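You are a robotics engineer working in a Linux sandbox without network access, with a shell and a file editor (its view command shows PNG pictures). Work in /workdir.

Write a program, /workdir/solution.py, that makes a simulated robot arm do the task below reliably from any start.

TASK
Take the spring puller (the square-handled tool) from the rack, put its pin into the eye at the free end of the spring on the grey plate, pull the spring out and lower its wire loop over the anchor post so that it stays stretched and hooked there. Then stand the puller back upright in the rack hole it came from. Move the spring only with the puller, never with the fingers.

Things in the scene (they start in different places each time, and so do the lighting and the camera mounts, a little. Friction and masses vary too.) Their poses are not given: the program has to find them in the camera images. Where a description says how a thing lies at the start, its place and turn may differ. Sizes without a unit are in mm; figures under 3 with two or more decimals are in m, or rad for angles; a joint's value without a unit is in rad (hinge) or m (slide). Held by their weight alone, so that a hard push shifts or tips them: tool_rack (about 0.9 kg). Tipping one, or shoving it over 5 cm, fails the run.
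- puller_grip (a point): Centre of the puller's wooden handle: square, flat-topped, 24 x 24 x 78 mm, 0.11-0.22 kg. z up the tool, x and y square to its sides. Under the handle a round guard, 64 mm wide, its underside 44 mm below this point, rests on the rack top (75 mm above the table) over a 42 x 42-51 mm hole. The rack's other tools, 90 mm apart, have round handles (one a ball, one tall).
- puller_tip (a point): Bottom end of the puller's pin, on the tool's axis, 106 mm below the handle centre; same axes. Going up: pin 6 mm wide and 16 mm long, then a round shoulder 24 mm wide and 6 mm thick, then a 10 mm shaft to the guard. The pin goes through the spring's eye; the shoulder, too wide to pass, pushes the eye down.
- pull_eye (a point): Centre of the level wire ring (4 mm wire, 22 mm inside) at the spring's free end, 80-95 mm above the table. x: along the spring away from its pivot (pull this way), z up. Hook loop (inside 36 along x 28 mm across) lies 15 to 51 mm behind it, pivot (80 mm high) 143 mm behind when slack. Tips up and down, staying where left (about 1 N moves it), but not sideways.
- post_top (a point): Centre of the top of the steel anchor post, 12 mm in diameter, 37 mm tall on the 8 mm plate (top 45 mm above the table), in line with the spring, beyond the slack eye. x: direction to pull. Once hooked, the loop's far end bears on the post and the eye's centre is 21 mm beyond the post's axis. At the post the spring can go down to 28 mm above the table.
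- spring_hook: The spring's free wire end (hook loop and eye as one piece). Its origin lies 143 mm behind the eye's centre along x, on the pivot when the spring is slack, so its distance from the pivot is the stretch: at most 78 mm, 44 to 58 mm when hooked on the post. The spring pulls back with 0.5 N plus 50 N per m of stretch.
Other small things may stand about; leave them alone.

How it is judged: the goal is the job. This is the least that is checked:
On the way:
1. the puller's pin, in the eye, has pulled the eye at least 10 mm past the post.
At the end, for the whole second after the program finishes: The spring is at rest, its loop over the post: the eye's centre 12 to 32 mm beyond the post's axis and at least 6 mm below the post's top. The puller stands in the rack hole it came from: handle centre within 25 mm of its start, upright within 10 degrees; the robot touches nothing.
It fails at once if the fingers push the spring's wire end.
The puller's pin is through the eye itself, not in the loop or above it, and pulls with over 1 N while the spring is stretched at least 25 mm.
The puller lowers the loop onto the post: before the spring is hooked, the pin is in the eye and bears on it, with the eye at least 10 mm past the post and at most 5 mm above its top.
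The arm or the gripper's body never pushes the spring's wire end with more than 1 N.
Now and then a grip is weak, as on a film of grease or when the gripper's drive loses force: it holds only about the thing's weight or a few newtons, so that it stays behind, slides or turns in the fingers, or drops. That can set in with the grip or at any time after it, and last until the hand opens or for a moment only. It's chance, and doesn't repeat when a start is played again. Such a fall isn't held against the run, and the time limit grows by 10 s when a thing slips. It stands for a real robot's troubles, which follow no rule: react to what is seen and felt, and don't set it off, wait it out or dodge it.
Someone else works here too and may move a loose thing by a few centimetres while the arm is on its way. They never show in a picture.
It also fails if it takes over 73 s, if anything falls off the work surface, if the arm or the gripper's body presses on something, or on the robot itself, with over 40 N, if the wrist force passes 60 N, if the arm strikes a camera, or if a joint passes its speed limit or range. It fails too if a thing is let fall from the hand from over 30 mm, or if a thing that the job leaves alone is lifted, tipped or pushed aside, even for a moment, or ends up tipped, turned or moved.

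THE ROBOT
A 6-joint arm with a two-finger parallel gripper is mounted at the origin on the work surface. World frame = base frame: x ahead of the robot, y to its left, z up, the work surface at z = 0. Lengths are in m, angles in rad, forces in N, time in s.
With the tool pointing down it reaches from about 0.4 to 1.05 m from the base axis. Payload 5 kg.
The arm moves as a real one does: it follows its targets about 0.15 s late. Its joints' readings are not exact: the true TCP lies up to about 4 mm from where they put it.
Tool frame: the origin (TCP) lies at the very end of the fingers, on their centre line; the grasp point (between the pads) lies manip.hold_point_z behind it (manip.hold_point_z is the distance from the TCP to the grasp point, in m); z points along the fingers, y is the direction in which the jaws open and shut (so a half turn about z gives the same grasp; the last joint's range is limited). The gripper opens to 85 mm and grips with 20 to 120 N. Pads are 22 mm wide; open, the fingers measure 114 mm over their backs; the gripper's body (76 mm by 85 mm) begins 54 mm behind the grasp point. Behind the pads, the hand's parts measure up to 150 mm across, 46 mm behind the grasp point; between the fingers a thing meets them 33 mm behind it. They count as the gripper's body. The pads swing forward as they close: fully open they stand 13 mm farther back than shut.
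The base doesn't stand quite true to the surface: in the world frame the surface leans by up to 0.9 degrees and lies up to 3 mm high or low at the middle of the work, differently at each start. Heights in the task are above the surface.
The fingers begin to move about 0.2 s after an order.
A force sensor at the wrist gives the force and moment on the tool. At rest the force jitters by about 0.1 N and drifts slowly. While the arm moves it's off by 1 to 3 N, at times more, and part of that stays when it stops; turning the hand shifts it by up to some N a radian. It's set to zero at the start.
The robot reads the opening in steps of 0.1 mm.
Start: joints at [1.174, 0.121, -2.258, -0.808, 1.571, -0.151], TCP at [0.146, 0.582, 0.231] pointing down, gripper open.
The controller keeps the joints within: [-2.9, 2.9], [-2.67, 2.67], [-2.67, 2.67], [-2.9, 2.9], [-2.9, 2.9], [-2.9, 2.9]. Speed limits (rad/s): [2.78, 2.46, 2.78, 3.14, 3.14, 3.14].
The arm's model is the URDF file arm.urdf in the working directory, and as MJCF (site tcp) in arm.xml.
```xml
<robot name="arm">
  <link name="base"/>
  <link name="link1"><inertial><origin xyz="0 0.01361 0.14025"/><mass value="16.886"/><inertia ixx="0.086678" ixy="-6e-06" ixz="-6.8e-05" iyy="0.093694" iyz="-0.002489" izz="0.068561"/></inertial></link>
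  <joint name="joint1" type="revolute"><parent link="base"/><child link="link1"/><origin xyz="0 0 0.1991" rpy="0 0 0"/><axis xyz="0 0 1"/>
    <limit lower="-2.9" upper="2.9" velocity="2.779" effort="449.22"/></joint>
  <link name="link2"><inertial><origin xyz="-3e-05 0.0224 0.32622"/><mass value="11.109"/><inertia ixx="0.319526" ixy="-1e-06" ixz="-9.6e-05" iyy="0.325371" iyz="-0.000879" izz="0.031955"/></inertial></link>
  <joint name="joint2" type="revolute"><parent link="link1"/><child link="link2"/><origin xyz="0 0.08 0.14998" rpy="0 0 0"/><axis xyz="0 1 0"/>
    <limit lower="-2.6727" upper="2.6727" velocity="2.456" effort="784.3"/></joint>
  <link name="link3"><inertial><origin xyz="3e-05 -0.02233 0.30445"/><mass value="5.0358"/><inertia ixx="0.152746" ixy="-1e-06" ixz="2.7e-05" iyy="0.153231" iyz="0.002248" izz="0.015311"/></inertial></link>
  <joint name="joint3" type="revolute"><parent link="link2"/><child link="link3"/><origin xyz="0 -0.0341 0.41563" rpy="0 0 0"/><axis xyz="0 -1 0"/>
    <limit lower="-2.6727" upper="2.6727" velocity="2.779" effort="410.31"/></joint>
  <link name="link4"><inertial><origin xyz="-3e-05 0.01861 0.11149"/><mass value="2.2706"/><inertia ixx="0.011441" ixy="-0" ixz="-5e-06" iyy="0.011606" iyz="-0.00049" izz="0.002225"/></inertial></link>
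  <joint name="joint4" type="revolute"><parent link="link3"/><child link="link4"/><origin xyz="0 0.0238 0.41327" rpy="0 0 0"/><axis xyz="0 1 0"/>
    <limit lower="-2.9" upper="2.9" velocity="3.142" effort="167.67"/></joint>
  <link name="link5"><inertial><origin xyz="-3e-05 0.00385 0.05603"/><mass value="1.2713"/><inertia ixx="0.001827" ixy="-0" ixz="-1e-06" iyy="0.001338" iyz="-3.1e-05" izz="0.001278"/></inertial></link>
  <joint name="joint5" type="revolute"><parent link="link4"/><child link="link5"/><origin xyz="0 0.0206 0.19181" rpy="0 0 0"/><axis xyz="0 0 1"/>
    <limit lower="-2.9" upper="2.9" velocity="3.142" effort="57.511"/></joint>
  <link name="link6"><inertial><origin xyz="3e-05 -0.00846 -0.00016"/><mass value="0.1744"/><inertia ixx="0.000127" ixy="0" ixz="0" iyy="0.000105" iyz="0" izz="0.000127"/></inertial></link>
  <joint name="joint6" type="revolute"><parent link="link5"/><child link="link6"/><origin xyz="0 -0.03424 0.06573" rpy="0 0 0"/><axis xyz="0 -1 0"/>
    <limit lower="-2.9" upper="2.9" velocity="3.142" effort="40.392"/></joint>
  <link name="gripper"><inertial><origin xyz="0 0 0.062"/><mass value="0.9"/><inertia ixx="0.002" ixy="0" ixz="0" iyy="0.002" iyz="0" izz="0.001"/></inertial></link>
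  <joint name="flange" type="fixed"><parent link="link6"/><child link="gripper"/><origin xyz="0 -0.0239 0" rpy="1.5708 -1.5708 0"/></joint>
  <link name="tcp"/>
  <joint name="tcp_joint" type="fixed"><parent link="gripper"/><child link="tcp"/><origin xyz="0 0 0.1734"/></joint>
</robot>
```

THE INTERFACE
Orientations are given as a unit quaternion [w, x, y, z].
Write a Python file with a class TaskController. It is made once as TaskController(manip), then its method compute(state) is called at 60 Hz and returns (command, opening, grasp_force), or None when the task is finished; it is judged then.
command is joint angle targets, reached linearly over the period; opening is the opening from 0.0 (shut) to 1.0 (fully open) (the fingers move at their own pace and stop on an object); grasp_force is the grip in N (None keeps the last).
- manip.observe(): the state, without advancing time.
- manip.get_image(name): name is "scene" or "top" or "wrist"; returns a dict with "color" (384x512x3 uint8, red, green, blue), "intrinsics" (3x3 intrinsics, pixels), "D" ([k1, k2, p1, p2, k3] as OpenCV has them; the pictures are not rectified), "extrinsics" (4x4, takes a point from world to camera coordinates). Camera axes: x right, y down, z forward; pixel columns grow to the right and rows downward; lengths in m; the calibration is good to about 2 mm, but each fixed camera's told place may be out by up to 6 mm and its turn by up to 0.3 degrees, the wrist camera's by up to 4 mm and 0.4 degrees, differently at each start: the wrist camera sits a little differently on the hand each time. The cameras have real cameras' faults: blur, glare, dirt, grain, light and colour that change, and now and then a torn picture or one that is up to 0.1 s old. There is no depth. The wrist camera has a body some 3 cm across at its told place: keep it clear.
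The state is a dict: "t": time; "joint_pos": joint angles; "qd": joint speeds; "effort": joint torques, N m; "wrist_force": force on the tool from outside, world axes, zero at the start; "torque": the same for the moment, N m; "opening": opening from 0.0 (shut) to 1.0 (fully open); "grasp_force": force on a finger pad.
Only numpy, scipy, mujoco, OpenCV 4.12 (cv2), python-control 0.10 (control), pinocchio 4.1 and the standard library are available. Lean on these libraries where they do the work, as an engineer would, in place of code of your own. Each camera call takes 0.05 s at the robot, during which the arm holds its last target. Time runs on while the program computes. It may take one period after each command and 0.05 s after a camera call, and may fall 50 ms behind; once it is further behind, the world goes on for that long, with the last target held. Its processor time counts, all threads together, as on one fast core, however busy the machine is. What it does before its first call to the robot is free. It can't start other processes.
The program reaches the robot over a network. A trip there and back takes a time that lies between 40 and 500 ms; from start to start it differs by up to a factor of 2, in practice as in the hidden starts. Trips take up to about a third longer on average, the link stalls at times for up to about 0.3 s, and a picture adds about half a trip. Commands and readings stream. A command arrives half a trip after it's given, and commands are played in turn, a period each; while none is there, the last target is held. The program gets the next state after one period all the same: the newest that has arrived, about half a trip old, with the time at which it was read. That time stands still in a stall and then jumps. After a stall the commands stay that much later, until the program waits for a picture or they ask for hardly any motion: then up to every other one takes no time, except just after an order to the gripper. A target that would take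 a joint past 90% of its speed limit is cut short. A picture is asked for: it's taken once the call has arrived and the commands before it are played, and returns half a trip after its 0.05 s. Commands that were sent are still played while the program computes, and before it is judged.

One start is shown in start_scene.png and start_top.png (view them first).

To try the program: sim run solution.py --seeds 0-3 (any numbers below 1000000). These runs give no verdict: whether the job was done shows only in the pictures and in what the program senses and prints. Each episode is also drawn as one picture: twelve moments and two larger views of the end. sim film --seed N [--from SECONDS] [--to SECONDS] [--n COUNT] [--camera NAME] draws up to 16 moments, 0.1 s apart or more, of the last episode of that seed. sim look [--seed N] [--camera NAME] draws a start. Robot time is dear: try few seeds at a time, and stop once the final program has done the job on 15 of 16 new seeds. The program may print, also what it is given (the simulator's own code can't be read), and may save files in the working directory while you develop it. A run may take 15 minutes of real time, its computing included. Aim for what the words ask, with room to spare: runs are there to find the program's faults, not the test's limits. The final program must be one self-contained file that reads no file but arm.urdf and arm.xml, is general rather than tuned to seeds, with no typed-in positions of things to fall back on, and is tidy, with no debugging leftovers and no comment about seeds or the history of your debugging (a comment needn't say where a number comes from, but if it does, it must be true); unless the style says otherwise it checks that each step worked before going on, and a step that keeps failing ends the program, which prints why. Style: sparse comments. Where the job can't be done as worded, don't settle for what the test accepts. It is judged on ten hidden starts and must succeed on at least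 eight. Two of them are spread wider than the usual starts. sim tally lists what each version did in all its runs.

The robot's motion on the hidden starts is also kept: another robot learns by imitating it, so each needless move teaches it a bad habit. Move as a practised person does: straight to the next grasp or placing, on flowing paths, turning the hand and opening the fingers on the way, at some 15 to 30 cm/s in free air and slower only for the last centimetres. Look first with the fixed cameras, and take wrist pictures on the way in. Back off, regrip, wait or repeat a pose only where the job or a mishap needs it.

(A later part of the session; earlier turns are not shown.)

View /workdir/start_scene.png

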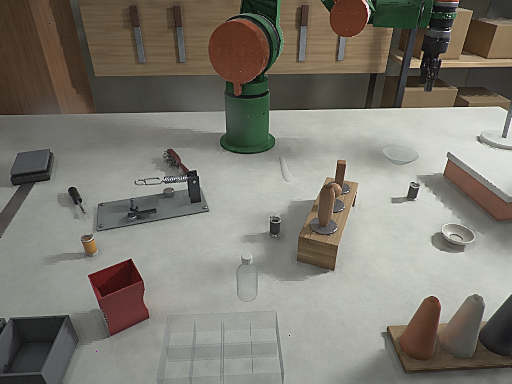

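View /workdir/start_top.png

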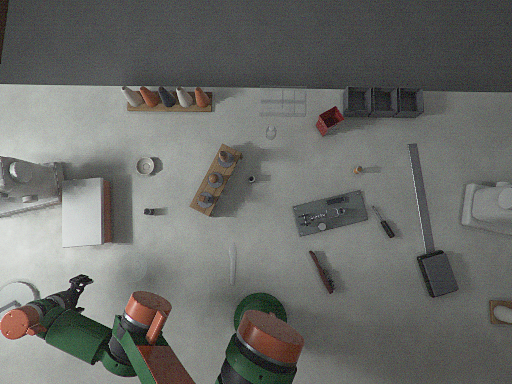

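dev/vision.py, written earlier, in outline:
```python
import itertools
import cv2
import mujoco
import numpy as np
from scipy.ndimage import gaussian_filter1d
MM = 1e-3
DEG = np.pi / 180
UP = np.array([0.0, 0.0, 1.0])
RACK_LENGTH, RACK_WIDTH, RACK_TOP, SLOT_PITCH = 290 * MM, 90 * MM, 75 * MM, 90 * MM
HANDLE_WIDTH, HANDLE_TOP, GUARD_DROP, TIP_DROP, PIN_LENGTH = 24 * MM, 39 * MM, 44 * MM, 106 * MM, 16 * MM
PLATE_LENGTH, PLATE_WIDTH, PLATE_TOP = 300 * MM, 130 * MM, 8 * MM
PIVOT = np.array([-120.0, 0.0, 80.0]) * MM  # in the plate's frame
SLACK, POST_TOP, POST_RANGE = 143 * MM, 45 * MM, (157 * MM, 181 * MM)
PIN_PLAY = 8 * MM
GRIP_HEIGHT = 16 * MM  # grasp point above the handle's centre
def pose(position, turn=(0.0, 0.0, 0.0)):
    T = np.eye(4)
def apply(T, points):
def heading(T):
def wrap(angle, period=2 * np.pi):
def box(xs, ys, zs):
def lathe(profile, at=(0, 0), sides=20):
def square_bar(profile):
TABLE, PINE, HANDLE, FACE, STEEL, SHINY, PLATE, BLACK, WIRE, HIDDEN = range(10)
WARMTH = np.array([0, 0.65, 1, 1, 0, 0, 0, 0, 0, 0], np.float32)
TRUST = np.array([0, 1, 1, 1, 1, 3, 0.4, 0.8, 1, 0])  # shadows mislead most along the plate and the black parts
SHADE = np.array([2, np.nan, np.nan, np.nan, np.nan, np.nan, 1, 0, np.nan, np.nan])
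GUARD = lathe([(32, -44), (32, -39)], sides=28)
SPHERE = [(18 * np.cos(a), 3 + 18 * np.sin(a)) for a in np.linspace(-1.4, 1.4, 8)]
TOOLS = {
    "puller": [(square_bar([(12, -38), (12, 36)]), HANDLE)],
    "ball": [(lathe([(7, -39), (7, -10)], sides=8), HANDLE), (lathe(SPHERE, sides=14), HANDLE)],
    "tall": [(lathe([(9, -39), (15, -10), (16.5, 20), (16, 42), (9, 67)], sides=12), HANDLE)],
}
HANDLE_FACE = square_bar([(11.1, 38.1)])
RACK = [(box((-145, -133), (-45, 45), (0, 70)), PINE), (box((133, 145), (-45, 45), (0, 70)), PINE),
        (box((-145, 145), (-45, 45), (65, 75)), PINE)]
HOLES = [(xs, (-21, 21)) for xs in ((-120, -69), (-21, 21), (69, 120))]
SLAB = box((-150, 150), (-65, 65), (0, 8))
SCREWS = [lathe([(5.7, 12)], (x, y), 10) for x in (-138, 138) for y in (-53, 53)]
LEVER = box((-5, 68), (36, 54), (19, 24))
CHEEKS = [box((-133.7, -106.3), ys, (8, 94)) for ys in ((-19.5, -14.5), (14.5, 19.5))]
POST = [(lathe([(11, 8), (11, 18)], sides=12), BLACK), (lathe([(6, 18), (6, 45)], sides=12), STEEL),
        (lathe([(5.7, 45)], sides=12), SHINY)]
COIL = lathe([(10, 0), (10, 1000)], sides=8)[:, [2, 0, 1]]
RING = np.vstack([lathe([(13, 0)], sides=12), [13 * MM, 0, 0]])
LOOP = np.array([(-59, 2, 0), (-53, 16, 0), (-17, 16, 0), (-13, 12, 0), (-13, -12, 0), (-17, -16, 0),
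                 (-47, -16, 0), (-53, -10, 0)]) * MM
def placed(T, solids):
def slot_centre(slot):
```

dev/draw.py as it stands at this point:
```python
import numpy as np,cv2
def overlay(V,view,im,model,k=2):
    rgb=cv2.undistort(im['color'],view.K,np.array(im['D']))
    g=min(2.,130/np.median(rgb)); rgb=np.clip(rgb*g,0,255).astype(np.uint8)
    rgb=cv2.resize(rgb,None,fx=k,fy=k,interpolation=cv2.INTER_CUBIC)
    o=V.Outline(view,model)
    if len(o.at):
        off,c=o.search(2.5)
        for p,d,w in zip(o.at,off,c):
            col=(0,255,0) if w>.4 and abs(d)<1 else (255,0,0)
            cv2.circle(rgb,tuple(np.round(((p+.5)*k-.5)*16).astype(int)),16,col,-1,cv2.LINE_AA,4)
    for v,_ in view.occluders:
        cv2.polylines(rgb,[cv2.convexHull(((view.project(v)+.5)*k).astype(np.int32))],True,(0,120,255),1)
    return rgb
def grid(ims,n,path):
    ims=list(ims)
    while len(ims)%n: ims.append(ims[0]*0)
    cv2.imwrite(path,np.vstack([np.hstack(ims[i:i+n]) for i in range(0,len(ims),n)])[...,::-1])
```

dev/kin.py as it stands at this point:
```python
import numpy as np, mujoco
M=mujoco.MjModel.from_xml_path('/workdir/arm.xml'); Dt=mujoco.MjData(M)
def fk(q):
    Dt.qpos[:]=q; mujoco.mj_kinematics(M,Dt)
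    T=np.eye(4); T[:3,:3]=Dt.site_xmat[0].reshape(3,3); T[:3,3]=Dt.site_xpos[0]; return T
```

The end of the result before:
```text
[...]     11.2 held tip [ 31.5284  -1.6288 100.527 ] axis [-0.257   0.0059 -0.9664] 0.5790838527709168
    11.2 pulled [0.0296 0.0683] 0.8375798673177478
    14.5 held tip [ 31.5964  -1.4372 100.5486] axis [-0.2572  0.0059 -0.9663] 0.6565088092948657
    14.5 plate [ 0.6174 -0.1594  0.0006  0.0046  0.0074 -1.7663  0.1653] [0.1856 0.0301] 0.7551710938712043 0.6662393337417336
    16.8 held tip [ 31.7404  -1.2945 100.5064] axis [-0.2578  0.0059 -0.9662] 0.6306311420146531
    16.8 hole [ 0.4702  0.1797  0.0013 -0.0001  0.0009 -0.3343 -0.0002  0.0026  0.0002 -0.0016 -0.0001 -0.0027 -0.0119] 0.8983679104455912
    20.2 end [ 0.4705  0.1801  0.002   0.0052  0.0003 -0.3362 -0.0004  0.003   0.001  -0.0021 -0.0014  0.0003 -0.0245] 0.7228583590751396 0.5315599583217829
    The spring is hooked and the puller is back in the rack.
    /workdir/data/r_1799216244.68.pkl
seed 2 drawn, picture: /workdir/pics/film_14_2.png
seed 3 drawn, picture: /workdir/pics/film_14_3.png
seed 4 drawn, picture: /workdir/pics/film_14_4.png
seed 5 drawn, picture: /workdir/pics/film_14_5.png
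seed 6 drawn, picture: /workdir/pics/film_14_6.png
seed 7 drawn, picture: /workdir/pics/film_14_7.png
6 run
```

```bash
cd /workdir; cat > dev/k.py <<'E'
import pickle,glob,numpy as np,cv2,sys,time
sys.path.insert(0,'dev'); import vision as V; from vision import *; from draw import *; from kin import fk
np.set_printoptions(precision=2,suppress=True,linewidth=220)
out=[];o2=[]
for f in sorted(glob.glob('data/r_*'))[2:8]:
    d=pickle.load(open(f,'rb')); P=d['pics']; mount=np.linalg.inv(fk(P[0][4]))@np.linalg.inv(P[0][2]['extrinsics'])
    L=d['log']; t=np.array([l[0]['t'] for l in L]); F=np.array([l[0]['wrist_force'] for l in L]); n=np.linalg.norm(F,axis=1)
    print(f,[(round(t[i],1),F[i].round()) for i in range(1,len(n)-1) if n[i]>7 and n[i]==n[max(0,i-20):i+20].max()])
    N=[n for n in d['notes'] if n[2][0]=='rack'][0]; im=P[N[0]-1][2]; v=View('wrist',im)
    out.append(overlay(V,v,im,rack_model(N[2][1],N[2][2],v.eye),3)[:800,500:1050])
    N=[n for n in d['notes'] if n[2][0]=='held'][2]; im=P[N[0]-1][2]; v=View('wrist',im); tcp=np.linalg.inv(mount@v.E); v.occluders=finger_model(tcp,.27)
    o2.append(overlay(V,v,im,puller_model(tcp@N[2][1]),3)[350:,400:950])
grid(out,3,'pics/a.png'); grid(o2,3,'pics/b.png')
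E
python dev/k.py
```

View /workdir/pics/a.png

View /workdir/pics/b.png

```text
data/r_1799216210.84.pkl [(np.float64(5.8), array([-7., -2., 33.])), (np.float64(17.9), array([-2., -1., 13.]))]
data/r_1799216213.80.pkl [(np.float64(5.7), array([-2.,  0., 16.]))]
data/r_1799216213.99.pkl [(np.float64(5.1), array([-2., -1., 17.])), (np.float64(19.1), array([-2., -2., 13.]))]
data/r_1799216217.47.pkl [(np.float64(5.6), array([-2., -2., 29.]))]
data/r_1799216241.61.pkl [(np.float64(5.6), array([-1., -1., 20.]))]
data/r_1799216244.68.pkl [(np.float64(6.3), array([-3., -2., 19.]))]
```

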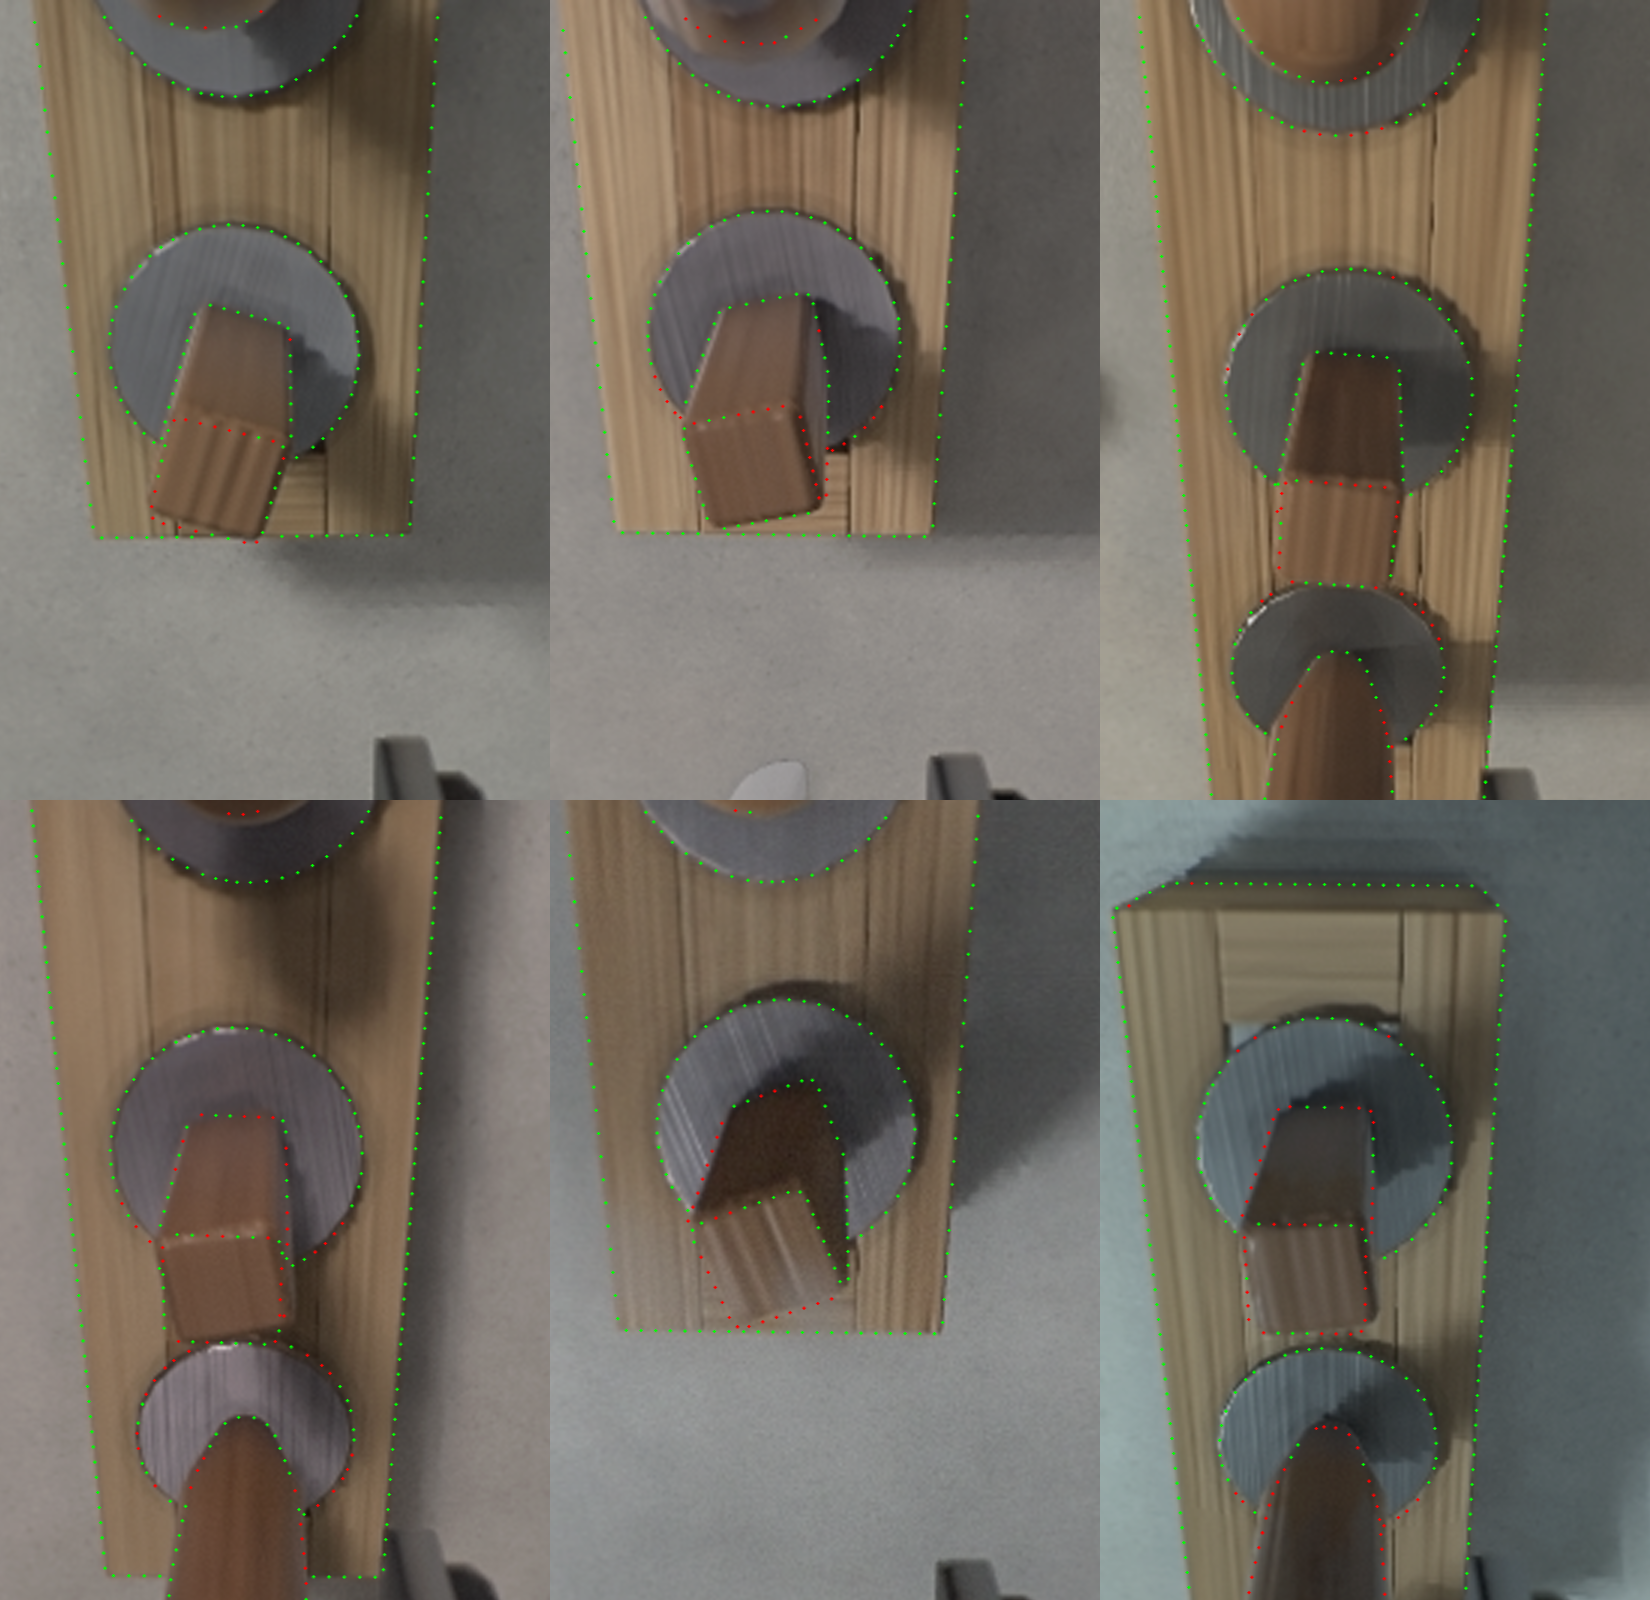

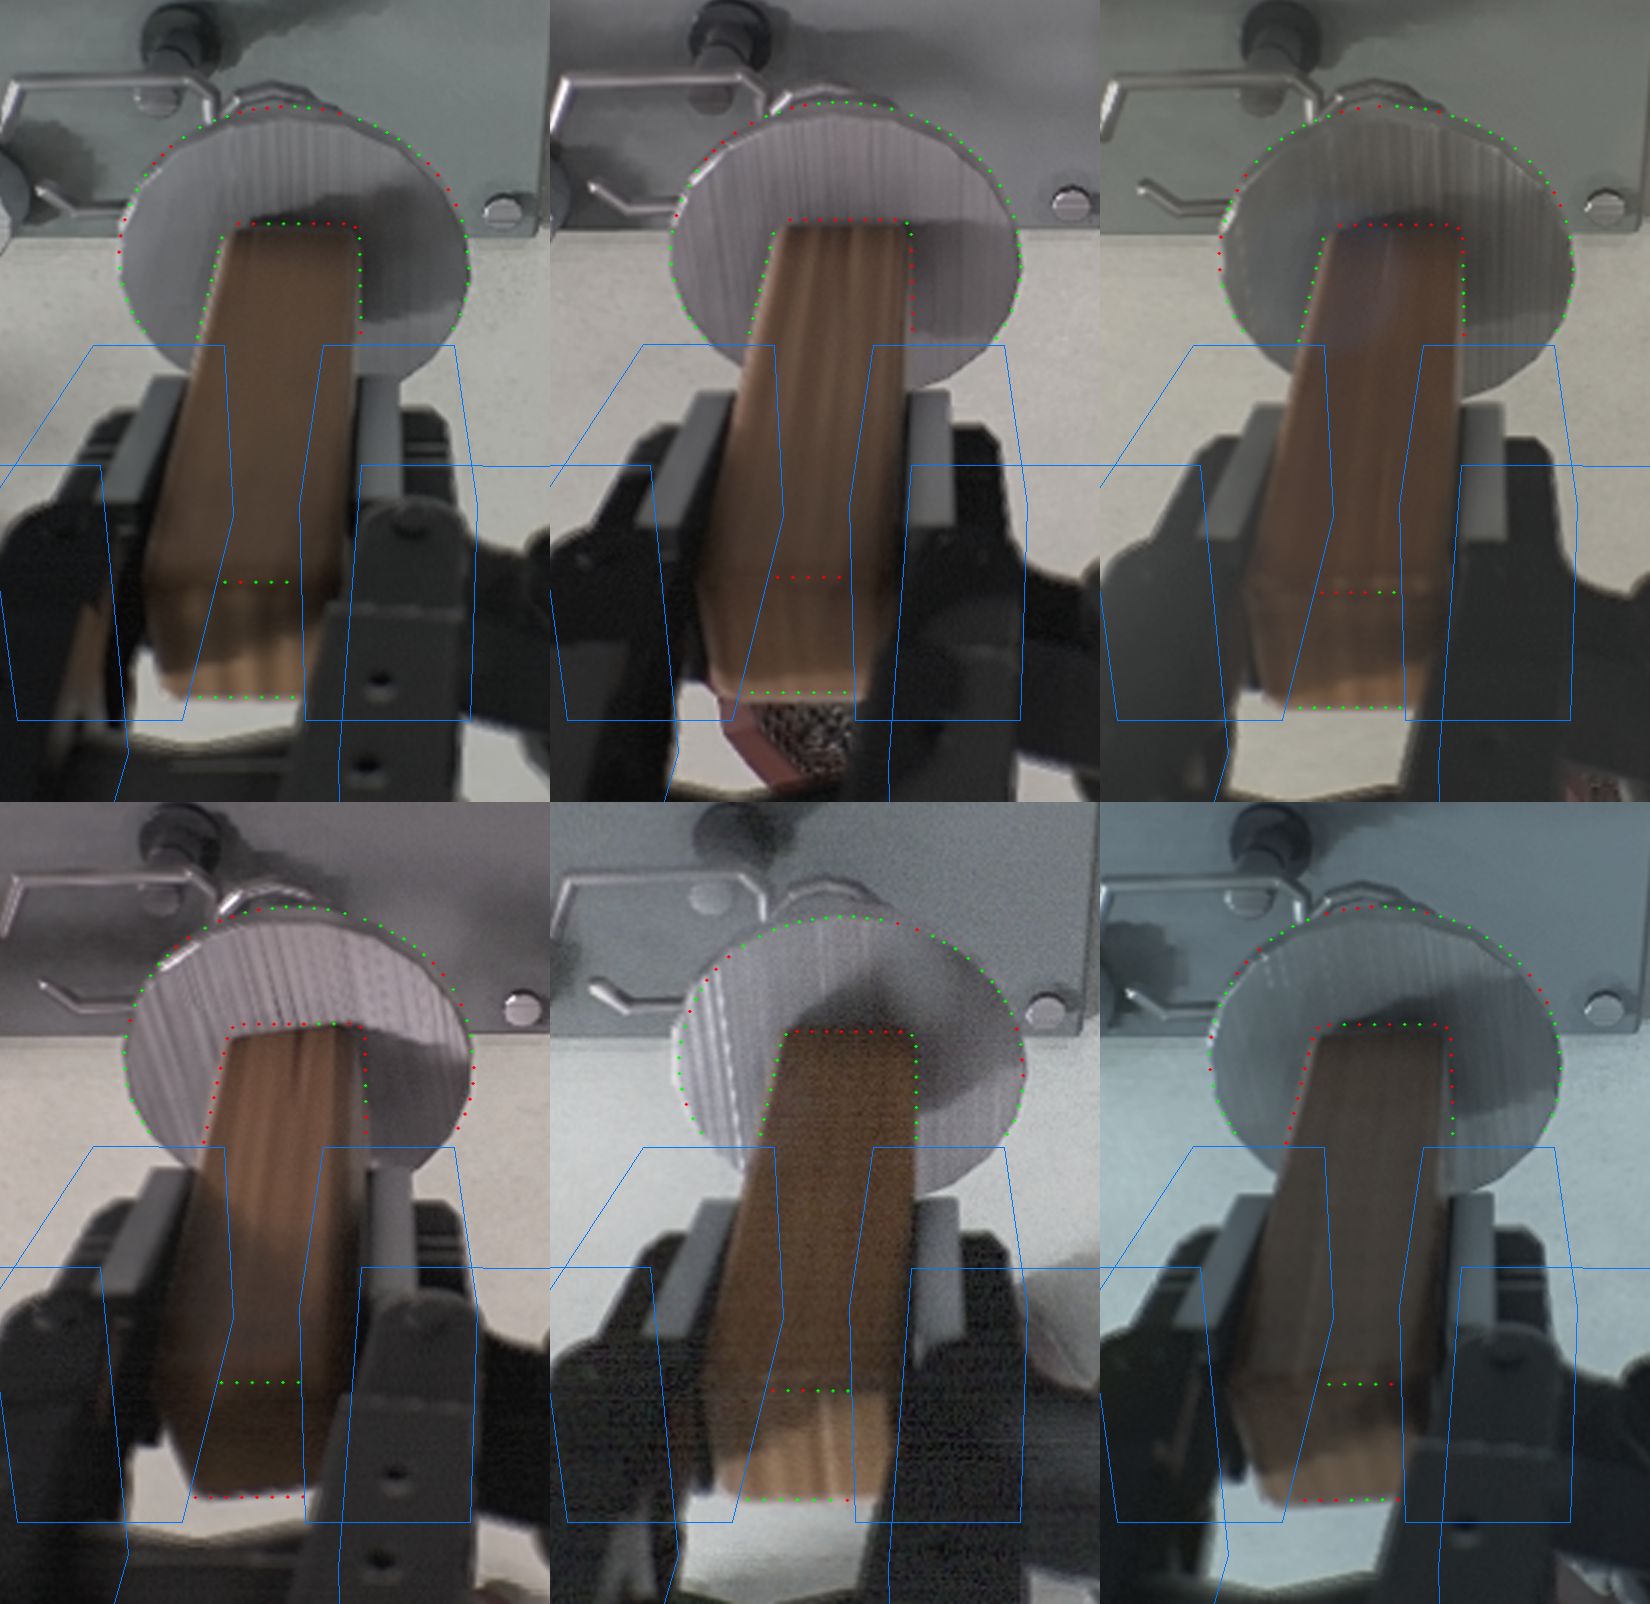

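```bash
cd /workdir; cat > dev/l.py <<'E'
import pickle,glob,numpy as np,cv2,sys,time
sys.path.insert(0,'dev'); import vision as V; from vision import *; from draw import *; from kin import fk
np.set_printoptions(precision=1,suppress=True,linewidth=220)
out=[]
def turn(view,U):
    g=span(16*MM,.5*MM); X,Y=np.meshgrid(g,g)
    im=view.sample(view.project(apply(U,np.stack([X,Y,np.full_like(X,HANDLE_TOP)],-1))))
    G=cv2.Scharr(im,-1,1,0)+1j*cv2.Scharr(im,-1,0,1)
    m=np.abs(G); ang=wrap(np.angle(G),np.pi/2); w=saturate(m,np.percentile(m,75))*(np.maximum(abs(X),abs(Y))<14*MM)[...,None]
    d=0
    for k in (20,12,8,6):
        e=wrap(ang-d,np.pi/2); d+=np.average(e,weights=w*np.exp(-.5*(e/(k*DEG))**2))
    h=np.histogram(ang,45,(-np.pi/4,np.pi/4),weights=w)[0]
    return d,im,(gaussian_filter1d(h,1.5,mode='wrap').argmax()-22)*2
for f in sorted(glob.glob('data/r_*')):
    d=pickle.load(open(f,'rb')); P=d['pics']
    L=d['log']; t=np.array([l[0]['t'] for l in L]); F=np.array([l[0]['wrist_force'] for l in L]); gap=np.array([l[0]['opening']*85 for l in L]); gf=np.array([l[0]['grasp_force'] for l in L])
    i=np.argmax(gf>5); print(f,'gap',gap[np.searchsorted(t,[7,9,12,15])],'Fz',F[i-2:i+30:2,2].round(),gf[i-2:i+30:2].round())
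    for N in [n for n in d['notes'] if n[2][0] in('rack','end')]:
        im=P[N[0]-1][2]; v=View('wrist',im); x=N[2][1]
        if N[2][0]=='rack': slot=N[2][2].index('puller')
        U=pose(x[:3],x[3:6])@tool_in_rack(x,slot); a,p,h=turn(v,U); print('   ',N[2][0],round(x[12]/DEG,1),round(a/DEG,1),h)
        p=p[...,0]; p=cv2.resize(((p-p.min())/np.ptp(p)*255).astype(np.uint8),None,fx=3,fy=3); out.append(np.dstack([p]*3))
grid(out,7,'pics/a.png')
E
python dev/l.py
```

View /workdir/pics/a.png

```text
data/r_1799215812.66.pkl gap [22.9 22.9 22.9 22.9] Fz [ 2. 30.  9.  6.  9. 13. 14. 14. 14. 14. 14. 14. 14. 14. 14. 14.] [ 1. 67. 88. 88. 88. 88. 88. 88. 88. 88. 88. 88. 88. 88. 88. 88.]
    rack -15.1 -0.5 -2
data/r_1799215814.17.pkl gap [22.9 22.9 22.9 22.9] Fz [-0. 16.  8. 12. 15. 17. 17. 17. 17. 17. 17. 17. 17. 17. 17. 17.] [ 0. 87. 87. 87. 88. 88. 88. 88. 88. 88. 88. 88. 88. 88. 88. 88.]
    rack -9.4 -1.2 -2
data/r_1799216210.84.pkl gap [23. 23. 23. 23.] Fz [ 0. 13.  4.  3.  4.  8. 11. 14. 17. 24. 20. 20. 20. 20. 20. 20.] [ 0. 35. 34. 34. 34. 35. 35. 35. 36. 77. 77. 77. 77. 77. 77. 77.]
    rack -15.2 -1.7 -4
    end -1.6 -0.7 0
data/r_1799216213.80.pkl gap [23. 23. 23. 23.] Fz [-0.  5.  2.  3.  3.  4.  4. 16. 10. 11. 11. 11. 11. 12. 10.  5.] [ 0. 36. 36. 36. 36. 36. 36. 79. 78. 78. 78. 78. 78. 78. 78. 78.]
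    rack 12.2 -3.7 -2
    end -1.2 0.4 0
data/r_1799216213.99.pkl gap [23. 23. 23. 23.] Fz [-0. 17.  6.  4.  4.  4.  4.  4. 10. 10. 11. 11. 11. 11. 11. 11.] [ 0. 36. 34. 34. 34. 34. 34. 34. 80. 78. 78. 78. 78. 78. 78. 78.]
    rack -3.9 -0.9 -2
    end -2.1 2.1 2
data/r_1799216217.47.pkl gap [24.6 24.6 24.6 24.6] Fz [-0. 11.  8.  8.  8.  8.  8. 29. 16. 15. 15. 15. 15. 15. 12.  9.] [ 0. 15. 33. 33. 33. 33. 33. 77. 75. 75. 75. 75. 75. 75. 75. 76.]
    rack -1.6 7.4 10
    end 3.0 3.5 4
data/r_1799216241.61.pkl gap [23. 23. 23. 23.] Fz [-0. 13. 11. 12. 15. 15. 17. 16. 20. 18. 18. 18. 18. 18. 18. 12.] [ 0. 37. 37. 37. 37. 37. 37. 37. 78. 78. 78. 78. 78. 78. 78. 78.]
    rack 20.9 -0.4 2
    end -1.7 1.3 2
data/r_1799216244.68.pkl gap [23.7 23.7 23.7 23.7] Fz [ 0.  7. 10.  6.  8. 10. 10. 10. 19. 14. 13. 13. 13. 13. 14. 11.] [ 0. 13. 33. 33. 33. 33. 33. 33. 75. 75. 75. 75. 75. 75. 75. 76.]
    rack -0.7 6.1 8
    end -1.4 6.8 8
```

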